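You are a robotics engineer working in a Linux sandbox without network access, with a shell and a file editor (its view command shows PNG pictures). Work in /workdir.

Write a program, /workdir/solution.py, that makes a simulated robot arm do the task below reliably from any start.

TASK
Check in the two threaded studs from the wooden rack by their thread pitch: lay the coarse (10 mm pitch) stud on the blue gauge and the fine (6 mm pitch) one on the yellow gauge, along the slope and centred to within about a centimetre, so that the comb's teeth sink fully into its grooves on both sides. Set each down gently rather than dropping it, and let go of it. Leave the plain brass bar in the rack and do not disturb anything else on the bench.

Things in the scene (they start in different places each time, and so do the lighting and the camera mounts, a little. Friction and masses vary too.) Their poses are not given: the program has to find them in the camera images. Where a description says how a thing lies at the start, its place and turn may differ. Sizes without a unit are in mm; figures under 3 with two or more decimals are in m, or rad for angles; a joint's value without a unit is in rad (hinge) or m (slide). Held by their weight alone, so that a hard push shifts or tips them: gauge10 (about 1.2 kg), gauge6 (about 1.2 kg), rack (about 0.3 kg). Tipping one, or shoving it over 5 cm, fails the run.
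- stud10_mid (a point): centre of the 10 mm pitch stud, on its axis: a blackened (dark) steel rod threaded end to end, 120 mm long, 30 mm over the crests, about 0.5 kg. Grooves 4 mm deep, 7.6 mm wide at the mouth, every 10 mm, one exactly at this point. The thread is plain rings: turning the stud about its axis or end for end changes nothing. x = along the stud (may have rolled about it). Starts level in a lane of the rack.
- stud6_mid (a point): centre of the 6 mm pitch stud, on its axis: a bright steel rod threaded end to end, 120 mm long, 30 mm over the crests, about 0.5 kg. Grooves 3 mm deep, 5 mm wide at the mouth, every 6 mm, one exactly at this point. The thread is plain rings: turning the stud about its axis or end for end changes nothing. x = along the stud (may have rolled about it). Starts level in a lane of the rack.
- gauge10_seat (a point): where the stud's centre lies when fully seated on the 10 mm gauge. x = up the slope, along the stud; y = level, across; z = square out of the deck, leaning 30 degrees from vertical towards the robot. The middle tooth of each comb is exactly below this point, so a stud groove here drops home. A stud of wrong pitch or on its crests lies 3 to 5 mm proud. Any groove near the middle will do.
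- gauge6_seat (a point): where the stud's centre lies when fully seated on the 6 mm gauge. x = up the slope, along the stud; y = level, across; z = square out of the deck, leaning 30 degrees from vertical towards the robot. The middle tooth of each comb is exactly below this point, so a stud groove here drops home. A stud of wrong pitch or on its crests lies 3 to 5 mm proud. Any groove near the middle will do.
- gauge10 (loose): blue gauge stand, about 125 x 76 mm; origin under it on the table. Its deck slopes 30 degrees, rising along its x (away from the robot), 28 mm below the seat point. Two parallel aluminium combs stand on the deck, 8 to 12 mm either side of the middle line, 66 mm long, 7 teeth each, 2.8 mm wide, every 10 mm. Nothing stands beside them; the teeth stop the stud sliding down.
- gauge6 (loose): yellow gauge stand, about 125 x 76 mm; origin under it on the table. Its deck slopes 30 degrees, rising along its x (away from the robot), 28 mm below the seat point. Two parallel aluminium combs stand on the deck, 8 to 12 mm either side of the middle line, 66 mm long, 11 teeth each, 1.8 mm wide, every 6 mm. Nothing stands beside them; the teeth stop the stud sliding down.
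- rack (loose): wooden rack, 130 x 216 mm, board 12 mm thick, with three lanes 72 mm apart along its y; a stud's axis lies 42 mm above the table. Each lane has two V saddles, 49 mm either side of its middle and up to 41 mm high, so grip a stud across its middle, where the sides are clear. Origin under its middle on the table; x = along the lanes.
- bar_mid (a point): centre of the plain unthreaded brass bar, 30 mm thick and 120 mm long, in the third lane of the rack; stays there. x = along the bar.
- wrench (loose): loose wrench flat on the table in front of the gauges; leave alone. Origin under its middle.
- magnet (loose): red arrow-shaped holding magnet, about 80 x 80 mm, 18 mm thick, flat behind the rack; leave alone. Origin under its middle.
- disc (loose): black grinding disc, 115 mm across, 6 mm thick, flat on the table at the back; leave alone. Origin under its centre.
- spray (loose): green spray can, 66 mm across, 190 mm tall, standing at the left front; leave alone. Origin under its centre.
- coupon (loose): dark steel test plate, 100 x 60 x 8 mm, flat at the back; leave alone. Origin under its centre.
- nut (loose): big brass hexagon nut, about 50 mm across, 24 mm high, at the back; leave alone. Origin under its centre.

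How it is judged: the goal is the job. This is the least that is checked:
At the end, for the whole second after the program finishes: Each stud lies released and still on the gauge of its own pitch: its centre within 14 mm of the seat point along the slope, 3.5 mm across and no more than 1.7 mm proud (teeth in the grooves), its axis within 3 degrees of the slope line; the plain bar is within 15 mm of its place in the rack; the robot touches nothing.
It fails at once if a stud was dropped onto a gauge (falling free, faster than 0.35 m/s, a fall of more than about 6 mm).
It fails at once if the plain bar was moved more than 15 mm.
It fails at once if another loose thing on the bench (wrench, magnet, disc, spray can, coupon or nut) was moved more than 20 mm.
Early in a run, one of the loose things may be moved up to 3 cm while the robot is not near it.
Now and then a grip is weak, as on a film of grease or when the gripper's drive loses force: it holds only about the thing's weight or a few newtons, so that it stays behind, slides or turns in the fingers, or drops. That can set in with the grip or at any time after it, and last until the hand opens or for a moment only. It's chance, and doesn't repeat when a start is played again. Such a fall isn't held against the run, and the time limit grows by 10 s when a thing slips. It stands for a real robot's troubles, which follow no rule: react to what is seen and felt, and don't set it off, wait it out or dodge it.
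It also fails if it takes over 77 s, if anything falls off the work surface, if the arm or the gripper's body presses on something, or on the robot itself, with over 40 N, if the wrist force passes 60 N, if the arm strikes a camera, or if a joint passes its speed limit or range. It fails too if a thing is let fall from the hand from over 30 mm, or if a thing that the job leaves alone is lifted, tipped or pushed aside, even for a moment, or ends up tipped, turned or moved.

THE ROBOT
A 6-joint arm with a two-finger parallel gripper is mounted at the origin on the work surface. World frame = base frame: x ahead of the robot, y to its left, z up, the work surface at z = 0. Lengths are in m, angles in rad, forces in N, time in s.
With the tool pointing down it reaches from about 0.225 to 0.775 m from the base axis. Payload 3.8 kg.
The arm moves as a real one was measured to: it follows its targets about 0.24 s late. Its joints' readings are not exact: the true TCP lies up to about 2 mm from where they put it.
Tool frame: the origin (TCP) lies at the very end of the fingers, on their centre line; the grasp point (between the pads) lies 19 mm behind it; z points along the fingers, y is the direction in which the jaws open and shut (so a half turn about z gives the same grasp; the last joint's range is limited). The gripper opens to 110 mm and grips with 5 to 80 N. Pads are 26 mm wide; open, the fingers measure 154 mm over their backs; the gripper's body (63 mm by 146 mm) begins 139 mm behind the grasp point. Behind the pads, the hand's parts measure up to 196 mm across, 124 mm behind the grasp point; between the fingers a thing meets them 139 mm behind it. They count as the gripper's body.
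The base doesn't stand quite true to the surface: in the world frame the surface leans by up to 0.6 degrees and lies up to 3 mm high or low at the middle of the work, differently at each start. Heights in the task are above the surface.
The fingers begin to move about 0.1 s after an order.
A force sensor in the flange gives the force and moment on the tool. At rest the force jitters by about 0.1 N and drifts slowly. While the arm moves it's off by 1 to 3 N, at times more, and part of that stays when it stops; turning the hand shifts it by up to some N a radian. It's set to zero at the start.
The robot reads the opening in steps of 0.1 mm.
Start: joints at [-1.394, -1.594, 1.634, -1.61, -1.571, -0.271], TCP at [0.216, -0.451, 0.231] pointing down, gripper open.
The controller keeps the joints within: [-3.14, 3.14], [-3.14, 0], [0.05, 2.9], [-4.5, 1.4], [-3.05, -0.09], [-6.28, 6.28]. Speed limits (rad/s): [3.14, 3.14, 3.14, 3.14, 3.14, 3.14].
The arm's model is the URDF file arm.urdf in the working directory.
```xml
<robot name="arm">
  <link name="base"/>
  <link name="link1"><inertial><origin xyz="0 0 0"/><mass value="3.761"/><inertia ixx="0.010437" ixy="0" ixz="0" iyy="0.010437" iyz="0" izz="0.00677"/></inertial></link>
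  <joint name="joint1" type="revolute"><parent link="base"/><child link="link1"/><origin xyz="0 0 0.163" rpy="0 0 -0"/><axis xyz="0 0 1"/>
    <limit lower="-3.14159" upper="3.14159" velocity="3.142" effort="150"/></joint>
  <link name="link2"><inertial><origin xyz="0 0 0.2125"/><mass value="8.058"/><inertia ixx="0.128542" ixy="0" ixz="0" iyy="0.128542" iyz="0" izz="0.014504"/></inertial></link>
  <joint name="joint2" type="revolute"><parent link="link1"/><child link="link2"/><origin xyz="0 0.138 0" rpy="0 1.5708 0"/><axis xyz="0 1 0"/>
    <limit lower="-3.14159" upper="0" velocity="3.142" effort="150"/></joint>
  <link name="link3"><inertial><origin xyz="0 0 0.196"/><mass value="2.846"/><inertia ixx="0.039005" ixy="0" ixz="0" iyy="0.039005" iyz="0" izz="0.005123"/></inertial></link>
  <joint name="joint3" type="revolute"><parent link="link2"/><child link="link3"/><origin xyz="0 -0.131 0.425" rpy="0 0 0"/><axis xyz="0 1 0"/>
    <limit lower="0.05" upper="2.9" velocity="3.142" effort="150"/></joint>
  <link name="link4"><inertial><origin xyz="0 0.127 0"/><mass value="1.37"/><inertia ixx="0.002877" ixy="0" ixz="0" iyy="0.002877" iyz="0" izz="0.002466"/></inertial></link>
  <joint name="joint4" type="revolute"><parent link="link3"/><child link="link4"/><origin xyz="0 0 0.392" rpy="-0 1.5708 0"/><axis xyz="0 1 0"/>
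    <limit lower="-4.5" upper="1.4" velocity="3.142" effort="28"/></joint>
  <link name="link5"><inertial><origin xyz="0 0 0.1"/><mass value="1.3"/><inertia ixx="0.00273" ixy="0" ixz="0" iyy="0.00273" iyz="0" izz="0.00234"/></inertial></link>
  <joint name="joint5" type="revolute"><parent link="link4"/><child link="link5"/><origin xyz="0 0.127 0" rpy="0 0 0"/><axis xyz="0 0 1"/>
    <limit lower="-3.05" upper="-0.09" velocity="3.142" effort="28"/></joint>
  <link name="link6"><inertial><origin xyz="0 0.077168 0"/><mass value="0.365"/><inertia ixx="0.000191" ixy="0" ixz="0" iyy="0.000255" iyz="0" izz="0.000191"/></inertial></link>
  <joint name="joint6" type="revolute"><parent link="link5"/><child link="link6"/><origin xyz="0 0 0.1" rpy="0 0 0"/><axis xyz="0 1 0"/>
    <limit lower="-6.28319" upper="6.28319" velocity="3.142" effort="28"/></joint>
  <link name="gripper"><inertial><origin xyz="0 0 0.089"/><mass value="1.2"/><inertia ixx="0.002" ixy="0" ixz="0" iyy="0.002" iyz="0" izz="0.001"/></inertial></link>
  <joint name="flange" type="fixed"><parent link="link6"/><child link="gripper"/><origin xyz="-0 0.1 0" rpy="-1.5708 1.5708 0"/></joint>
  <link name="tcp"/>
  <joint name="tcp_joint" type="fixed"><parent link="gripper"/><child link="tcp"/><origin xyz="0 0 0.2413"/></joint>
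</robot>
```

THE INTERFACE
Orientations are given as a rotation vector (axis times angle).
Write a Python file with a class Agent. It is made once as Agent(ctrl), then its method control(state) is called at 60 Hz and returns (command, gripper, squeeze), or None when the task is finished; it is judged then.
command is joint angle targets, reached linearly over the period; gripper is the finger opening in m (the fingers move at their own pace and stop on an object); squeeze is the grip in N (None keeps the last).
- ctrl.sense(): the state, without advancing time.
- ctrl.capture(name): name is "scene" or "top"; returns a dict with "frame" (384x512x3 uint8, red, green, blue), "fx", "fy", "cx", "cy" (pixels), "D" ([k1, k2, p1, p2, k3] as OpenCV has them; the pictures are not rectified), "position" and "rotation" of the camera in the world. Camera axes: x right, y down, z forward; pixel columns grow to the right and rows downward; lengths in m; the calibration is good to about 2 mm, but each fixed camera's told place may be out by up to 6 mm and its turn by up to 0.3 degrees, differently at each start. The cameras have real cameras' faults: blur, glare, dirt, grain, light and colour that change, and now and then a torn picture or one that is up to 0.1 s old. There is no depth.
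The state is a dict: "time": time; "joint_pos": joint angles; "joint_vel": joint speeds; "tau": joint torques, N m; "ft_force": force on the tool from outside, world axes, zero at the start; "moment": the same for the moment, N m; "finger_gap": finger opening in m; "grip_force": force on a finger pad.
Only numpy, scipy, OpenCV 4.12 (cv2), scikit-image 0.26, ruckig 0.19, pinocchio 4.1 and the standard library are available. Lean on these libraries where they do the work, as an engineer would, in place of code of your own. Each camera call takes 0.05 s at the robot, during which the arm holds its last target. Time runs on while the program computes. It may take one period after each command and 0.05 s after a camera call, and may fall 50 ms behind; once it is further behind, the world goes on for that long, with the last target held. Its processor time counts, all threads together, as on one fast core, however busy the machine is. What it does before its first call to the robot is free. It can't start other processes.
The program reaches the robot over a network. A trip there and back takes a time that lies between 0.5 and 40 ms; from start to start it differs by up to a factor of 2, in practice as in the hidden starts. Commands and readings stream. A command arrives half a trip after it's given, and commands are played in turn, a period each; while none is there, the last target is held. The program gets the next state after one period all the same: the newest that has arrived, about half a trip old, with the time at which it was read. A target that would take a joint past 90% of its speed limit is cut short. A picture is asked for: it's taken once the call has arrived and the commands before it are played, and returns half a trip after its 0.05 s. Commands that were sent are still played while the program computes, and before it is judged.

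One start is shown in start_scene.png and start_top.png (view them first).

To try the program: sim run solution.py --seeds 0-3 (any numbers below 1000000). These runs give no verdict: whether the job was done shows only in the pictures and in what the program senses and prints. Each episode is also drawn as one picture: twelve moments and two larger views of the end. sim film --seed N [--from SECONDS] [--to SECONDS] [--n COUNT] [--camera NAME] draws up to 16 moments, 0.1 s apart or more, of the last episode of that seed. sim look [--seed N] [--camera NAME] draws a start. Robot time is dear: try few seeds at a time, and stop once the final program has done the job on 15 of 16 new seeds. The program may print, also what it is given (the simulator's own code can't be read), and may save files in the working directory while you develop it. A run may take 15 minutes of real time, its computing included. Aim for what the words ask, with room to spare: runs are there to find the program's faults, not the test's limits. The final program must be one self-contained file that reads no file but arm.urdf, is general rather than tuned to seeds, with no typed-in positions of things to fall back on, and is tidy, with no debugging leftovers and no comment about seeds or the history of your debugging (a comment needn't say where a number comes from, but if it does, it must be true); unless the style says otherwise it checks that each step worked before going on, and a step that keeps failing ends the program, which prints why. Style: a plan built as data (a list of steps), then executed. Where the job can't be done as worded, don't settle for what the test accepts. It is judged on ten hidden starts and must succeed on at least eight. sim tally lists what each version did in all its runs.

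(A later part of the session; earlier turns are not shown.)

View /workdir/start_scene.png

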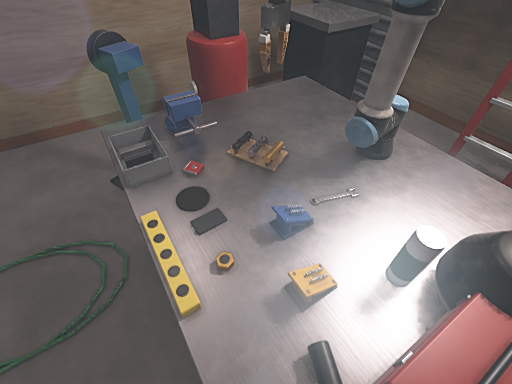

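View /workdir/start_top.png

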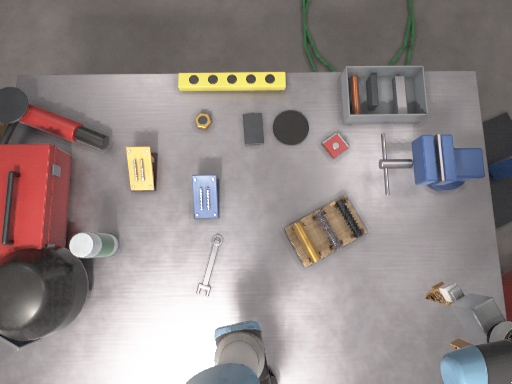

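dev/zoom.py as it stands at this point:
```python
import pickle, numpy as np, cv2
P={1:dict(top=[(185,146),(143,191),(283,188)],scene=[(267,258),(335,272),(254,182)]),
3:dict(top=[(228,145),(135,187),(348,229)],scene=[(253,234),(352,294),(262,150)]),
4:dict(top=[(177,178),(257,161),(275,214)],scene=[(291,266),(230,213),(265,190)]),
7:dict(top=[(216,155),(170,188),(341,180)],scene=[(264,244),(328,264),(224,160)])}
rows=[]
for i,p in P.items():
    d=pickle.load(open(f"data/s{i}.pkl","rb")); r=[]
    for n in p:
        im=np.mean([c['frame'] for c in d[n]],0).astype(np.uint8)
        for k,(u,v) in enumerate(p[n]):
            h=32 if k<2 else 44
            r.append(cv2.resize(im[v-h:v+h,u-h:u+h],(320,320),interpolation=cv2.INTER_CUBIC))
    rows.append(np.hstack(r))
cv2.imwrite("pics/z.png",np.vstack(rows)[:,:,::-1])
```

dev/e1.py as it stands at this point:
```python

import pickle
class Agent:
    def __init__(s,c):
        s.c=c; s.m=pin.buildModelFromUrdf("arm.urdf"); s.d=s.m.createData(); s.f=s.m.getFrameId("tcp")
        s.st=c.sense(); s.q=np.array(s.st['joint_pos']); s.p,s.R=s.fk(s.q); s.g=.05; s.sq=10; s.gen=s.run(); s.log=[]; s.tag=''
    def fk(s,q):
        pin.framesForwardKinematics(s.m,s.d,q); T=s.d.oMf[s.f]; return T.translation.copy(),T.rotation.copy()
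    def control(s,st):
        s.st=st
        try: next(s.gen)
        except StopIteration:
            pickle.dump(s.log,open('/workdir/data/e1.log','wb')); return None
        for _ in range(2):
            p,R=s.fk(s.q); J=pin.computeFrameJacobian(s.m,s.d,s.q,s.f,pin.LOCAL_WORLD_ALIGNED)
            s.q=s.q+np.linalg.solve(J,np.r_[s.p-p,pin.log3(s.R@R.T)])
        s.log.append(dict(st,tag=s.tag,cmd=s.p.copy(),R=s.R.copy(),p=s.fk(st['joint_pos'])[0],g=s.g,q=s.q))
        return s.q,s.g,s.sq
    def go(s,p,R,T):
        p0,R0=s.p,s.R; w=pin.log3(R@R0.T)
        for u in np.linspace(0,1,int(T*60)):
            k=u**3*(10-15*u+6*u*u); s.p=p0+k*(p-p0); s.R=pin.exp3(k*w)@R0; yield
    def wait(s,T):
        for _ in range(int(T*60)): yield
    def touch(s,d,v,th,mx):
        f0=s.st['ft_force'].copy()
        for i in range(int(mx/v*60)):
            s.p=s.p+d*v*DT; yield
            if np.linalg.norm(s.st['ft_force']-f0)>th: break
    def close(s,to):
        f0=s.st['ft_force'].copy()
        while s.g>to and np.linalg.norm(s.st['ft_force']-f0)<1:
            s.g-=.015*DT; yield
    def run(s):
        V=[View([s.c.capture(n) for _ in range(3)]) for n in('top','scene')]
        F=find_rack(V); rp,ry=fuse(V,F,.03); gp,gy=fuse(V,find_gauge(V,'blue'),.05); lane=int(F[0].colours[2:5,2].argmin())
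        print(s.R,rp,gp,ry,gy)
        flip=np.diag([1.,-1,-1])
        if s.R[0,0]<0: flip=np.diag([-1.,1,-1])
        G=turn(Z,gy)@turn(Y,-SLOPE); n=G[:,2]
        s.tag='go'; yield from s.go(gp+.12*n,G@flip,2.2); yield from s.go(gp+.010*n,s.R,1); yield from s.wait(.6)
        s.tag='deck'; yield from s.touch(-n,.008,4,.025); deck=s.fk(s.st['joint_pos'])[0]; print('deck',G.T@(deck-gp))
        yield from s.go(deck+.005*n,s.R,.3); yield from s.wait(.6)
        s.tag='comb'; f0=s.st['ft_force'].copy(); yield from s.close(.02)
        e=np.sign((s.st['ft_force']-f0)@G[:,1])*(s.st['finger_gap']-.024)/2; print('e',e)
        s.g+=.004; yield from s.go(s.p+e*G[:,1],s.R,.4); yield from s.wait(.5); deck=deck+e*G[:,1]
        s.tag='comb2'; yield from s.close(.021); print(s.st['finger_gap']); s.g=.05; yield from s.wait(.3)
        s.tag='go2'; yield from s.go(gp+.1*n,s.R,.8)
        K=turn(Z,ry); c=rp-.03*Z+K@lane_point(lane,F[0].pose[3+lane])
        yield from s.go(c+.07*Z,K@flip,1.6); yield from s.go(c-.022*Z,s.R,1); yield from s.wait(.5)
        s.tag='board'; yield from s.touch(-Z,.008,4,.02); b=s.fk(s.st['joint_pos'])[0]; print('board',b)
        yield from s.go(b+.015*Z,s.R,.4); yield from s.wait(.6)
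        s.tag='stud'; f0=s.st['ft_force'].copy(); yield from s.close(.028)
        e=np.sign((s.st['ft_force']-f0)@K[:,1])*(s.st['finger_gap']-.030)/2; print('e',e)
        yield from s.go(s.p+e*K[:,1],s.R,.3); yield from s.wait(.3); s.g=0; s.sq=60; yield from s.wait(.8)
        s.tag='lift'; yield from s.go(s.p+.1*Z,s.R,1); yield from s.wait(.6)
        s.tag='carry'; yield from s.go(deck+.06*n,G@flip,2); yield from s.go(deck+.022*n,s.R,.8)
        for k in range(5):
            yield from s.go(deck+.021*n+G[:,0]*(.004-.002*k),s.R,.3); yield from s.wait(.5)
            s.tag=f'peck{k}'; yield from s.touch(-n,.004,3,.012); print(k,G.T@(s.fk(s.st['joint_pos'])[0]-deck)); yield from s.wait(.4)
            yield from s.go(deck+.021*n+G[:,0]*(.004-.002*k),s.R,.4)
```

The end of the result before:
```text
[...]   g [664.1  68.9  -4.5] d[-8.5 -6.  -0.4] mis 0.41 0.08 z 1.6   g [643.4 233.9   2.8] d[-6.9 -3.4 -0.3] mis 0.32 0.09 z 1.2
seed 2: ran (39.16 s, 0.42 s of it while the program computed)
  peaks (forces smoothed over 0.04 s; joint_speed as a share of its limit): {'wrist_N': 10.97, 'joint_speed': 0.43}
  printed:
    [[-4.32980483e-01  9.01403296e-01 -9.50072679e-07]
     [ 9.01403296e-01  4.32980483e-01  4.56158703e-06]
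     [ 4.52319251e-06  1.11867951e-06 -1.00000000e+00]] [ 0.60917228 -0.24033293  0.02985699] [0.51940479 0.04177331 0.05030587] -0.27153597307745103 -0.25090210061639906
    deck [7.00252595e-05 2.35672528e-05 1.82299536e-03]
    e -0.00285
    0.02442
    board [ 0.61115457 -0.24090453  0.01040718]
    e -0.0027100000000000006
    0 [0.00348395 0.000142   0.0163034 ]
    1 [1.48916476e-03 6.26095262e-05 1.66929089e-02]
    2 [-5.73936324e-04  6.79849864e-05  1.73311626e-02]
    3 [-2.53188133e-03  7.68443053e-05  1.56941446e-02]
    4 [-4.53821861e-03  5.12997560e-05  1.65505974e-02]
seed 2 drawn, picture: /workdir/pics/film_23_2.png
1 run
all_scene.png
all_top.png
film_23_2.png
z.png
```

```bash
cd /workdir; cat > dev/plot.py <<'E'
import numpy as np, cv2
def plot(t,panels,fn='pics/z.png',tags=None,W=1800,H=260):
    out=[]
    for name,Yv in panels:
        Yv=np.array(Yv,float).reshape(len(t),-1); im=np.full((H,W,3),255,np.uint8); lo,hi=Yv.min(),Yv.max()+1e-9
        x=60+(t-t[0])/(t[-1]-t[0])*(W-70); f=lambda y:H-12-(y-lo)/(hi-lo)*(H-24)
        st=10**np.floor(np.log10((hi-lo)/2)); st*=2 if (hi-lo)/st>10 else 1
        for v in np.arange(np.ceil(lo/st)*st,hi,st): cv2.line(im,(60,int(f(v))),(W,int(f(v))),(225,)*3); cv2.putText(im,'%.4g'%round(v,6),(0,int(f(v))+4),0,.4,(0,0,0))
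        for v in np.arange(np.ceil(t[0]),t[-1]): u=int(np.interp(v,t,x)); cv2.line(im,(u,0),(u,H),(225,)*3); cv2.putText(im,'%d'%v,(u,H-2),0,.4,(0,0,0))
        if tags:
            for i in range(1,len(t)):
                if tags[i]!=tags[i-1]: cv2.putText(im,'|'+tags[i],(int(x[i]),28+12*(i%3)),0,.4,(120,0,120))
        for y,c in zip(Yv.T,[(0,0,255),(0,160,0),(255,0,0),(0,0,0),(200,0,200),(0,180,220)]): cv2.polylines(im,[np.c_[x,f(y)].astype(np.int32)],False,c,1,16)
        cv2.putText(im,name,(70,14),0,.5,(0,0,0)); im[-1]=0; out.append(im)
    cv2.imwrite(fn,np.vstack(out))
E
cat > dev/a1.py <<'E'
import pickle,sys; sys.path.insert(0,'dev')
from plot import *
L=pickle.load(open('data/e1.log','rb')); g=lambda k:np.array([l[k] for l in L])
t=g('time'); F=np.einsum('nij,ni->nj',g('R'),g('ft_force'))
plot(t,[('F world',g('ft_force')),('F tool',F),('M',g('moment')),('gap',np.c_[g('finger_gap'),g('g')].clip(.02,.055)*1e3),('grip',g('grip_force')),('cmd-p',((g('cmd')-g('p'))*1e3).clip(-3,3))],tags=list(g('tag')))
np.set_printoptions(precision=2,suppress=True,linewidth=200)
for tag,a,b in(('deck',-10,30),('comb',-12,16),('peck0',-64,-10)):
    i=np.nonzero(g('tag')==tag)[0][-1]; R=L[i]['R']; p0=L[i]['p']; print(tag)
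    for l,f in zip(L[i+a:i+b:2],F[i+a:i+b:2]): print('%.2f'%l['time'],(l['cmd']-p0)@R*1e3,(l['p']-p0)@R*1e3,f,'%.2f %.2f %.2f'%(l['g']*1e3,l['finger_gap']*1e3,l['grip_force']))
E
python3 dev/a1.py
```

View /workdir/pics/z.png

View /workdir/pics/film_23_2.png

```text
deck
6.55 [ 0.01 -0.   -0.06] [-0.04  0.    0.17] [ 0.52  2.   -0.93] 50.00 50.05 0.00
6.58 [ 0.01 -0.   -0.06] [-0.02  0.01  0.11] [ 0.66  1.77 -0.83] 50.00 50.05 0.00
6.62 [ 0.01 -0.   -0.06] [-0.01 -0.    0.08] [ 0.83  1.69 -1.2 ] 50.00 50.05 0.00
6.65 [ 0.01 -0.   -0.06] [-0.    0.    0.04] [ 0.79  1.72 -0.92] 50.00 50.05 0.00
6.68 [ 0.01 -0.   -0.06] [0.   0.   0.02] [ 1.01  1.96 -1.14] 50.00 50.05 0.00
6.72 [ 0.01 -0.   -0.06] [0. 0. 0.] [ 0.53  2.1  -1.07] 50.00 50.05 0.00
6.75 [ 0.01 -0.   -0.06] [-0.   -0.   -0.01] [ 0.68  1.99 -1.11] 49.50 50.05 0.00
6.78 [ 0.01 -0.   -0.06] [ 0.    0.   -0.03] [ 0.72  1.52 -1.07] 49.00 50.05 0.00
6.82 [ 0.01 -0.   -0.06] [ 0.01  0.   -0.03] [ 0.58  2.22 -1.14] 48.50 50.05 0.00
6.85 [ 0.01 -0.   -0.06] [ 0.   -0.   -0.04] [ 0.46  1.68 -1.24] 48.00 49.94 0.00
6.88 [ 0.01 -0.   -0.06] [ 0.   -0.   -0.04] [ 0.69  1.92 -0.98] 47.50 49.72 0.00
6.92 [ 0.01 -0.   -0.06] [ 0.   -0.   -0.05] [ 0.36  2.07 -1.17] 47.00 49.39 0.00
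6.95 [ 0.01 -0.   -0.06] [ 0.   -0.   -0.05] [ 0.78  1.93 -0.78] 46.50 48.95 0.00
6.98 [ 0.01 -0.   -0.06] [ 0.   -0.   -0.05] [ 0.66  2.   -1.14] 46.00 48.40 0.00
7.02 [ 0.01 -0.   -0.06] [ 0.   -0.   -0.05] [ 0.44  1.88 -1.4 ] 45.50 47.96 0.00
7.05 [ 0.01 -0.   -0.06] [ 0.    0.   -0.06] [ 0.63  1.57 -1.13] 45.00 47.41 0.00
7.08 [ 0.01 -0.   -0.06] [ 0.   -0.   -0.06] [ 0.86  2.18 -1.47] 44.50 46.97 0.00
7.12 [ 0.01 -0.   -0.06] [ 0.    0.   -0.06] [ 0.67  1.83 -1.12] 44.00 46.42 0.00
7.15 [ 0.01 -0.   -0.06] [ 0.   -0.   -0.06] [ 0.84  2.11 -1.5 ] 43.50 45.98 0.00
7.18 [ 0.01 -0.   -0.06] [ 0.01 -0.   -0.06] [ 0.84  1.89 -1.45] 43.00 45.43 0.00
comb
8.92 [ 0.   -0.05  0.  ] [0.   0.17 0.  ] [ 0.59  1.76 -1.18] 31.50 31.46 0.00
8.95 [ 0.   -0.05  0.  ] [-0.    0.11  0.  ] [ 0.58  2.15 -1.05] 31.50 31.46 0.00
8.98 [ 0.   -0.05  0.  ] [0.   0.08 0.  ] [ 0.44  2.05 -1.17] 31.50 31.46 0.00
9.02 [ 0.   -0.05  0.  ] [0.01 0.05 0.  ] [ 0.5   1.98 -1.26] 31.50 31.46 0.00
9.05 [ 0.   -0.05  0.  ] [0.01 0.02 0.01] [ 0.28  1.95 -0.97] 31.50 31.46 0.00
9.08 [ 0.   -0.05  0.  ] [0.   0.01 0.  ] [ 0.5   2.4  -1.04] 31.50 31.46 0.00
9.12 [ 0.   -0.05  0.  ] [0. 0. 0.] [ 0.3   2.28 -1.59] 31.50 31.46 0.00
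9.15 [ 0.   -0.05  0.  ] [-0.   -0.01  0.  ] [ 0.38  1.96 -0.99] 31.00 31.46 0.00
9.18 [ 0.   -0.05  0.  ] [ 0.   -0.02  0.  ] [ 0.5   2.1  -1.04] 30.50 31.46 0.00
9.22 [ 0.   -0.05  0.  ] [-0.   -0.03  0.  ] [ 0.6   2.24 -1.05] 30.00 31.46 0.00
9.25 [ 0.   -0.05  0.  ] [ 0.   -0.04  0.  ] [ 0.4   2.05 -1.04] 29.50 31.46 0.00
9.28 [ 0.   -0.05  0.  ] [ 0.   -0.04  0.  ] [ 0.4   1.93 -0.98] 29.00 31.24 0.00
9.32 [ 0.   -0.05  0.  ] [ 0.01 -0.04  0.  ] [ 0.73  2.01 -1.24] 28.50 30.80 0.00
9.35 [ 0.   -0.05  0.  ] [ 0.01 -0.04  0.01] [ 0.52  2.29 -0.94] 28.00 30.36 0.00
peck0
25.98 [-2.64  0.02  4.24] [-2.14  0.17  5.32] [ 2.96  2.97 -0.66] 0.00 23.98 59.61
26.02 [-2.64  0.02  3.51] [-2.13  0.17  5.31] [ 2.57  2.77 -0.88] 0.00 23.98 59.61
26.05 [-2.64  0.02  2.65] [-2.12  0.17  5.27] [ 2.42  3.21 -0.41] 0.00 23.98 59.61
26.08 [-2.64  0.02  1.76] [-2.09  0.17  5.18] [2.46 2.64 0.26] 0.00 23.98 59.61
26.12 [-2.64  0.02  0.96] [-2.04  0.17  5.01] [2.33 2.68 1.38] 0.00 23.98 59.61
26.15 [-2.64  0.02  0.32] [-2.    0.18  4.74] [2.68 3.24 2.42] 0.00 23.98 59.61
26.18 [-2.64  0.02 -0.09] [-1.96  0.2   4.37] [2.79 3.01 2.81] 0.00 23.98 59.61
26.22 [-2.64  0.02 -0.28] [-1.92  0.19  3.92] [2.74 3.43 3.54] 0.00 23.98 59.61
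26.25 [-2.64  0.02 -0.31] [-1.89  0.18  3.41] [2.67 3.1  4.21] 0.00 23.98 59.61
26.28 [-2.64  0.02 -0.31] [-1.86  0.16  2.89] [3.33 3.05 5.02] 0.00 23.98 59.61
26.32 [-2.56  0.02 -0.31] [-1.81  0.12  2.4 ] [3.06 2.63 5.01] 0.00 23.98 59.61
26.35 [-2.33  0.02 -0.31] [-1.82  0.09  1.94] [3.1  2.38 2.51] 0.00 23.98 59.78
26.38 [-1.97  0.02 -0.31] [-1.92  0.07  1.51] [3.16 1.82 1.88] 0.00 23.87 59.72
26.42 [-1.53  0.02 -0.31] [-1.96  0.04  1.16] [2.79 2.42 1.91] 0.00 23.87 59.62
26.45 [-1.12  0.02 -0.31] [-1.95  0.02  0.89] [2.91 1.64 2.33] 0.00 23.87 59.58
26.48 [-0.82  0.02 -0.31] [-1.88  0.01  0.68] [2.6  2.02 2.33] 0.00 23.87 59.57
26.52 [-0.67  0.02 -0.31] [-1.76  0.01  0.52] [2.81 1.98 2.57] 0.00 23.87 59.57
26.55 [-0.64  0.02 -0.31] [-1.6   0.    0.39] [2.91 1.63 2.72] 0.00 23.87 59.57
26.58 [-0.64  0.02 -0.31] [-1.36  0.    0.3 ] [2.98 1.36 2.49] 0.00 23.87 59.57
26.62 [-0.64  0.02 -0.31] [-1.12  0.01  0.23] [2.79 1.62 2.54] 0.00 23.87 59.57
26.65 [-0.64  0.02 -0.31] [-0.89  0.    0.18] [2.75 1.56 2.27] 0.00 23.87 59.57
26.68 [-0.64  0.02 -0.31] [-0.7   0.    0.13] [2.79 1.6  2.01] 0.00 23.87 59.57
26.72 [-0.64  0.02 -0.31] [-0.54  0.    0.1 ] [2.84 1.52 2.28] 0.00 23.87 59.57
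26.75 [-0.64  0.02 -0.31] [-0.41  0.    0.08] [2.58 1.41 2.11] 0.00 23.87 59.57
26.78 [-0.64  0.02 -0.31] [-0.31 -0.    0.06] [2.63 1.41 2.24] 0.00 23.87 59.57
26.82 [-0.64  0.02 -0.31] [-0.24  0.01  0.04] [2.97 1.52 1.96] 0.00 23.87 59.57
26.85 [-0.64  0.02 -0.31] [-0.17  0.    0.03] [2.29 1.57 2.32] 0.00 23.87 59.57
```

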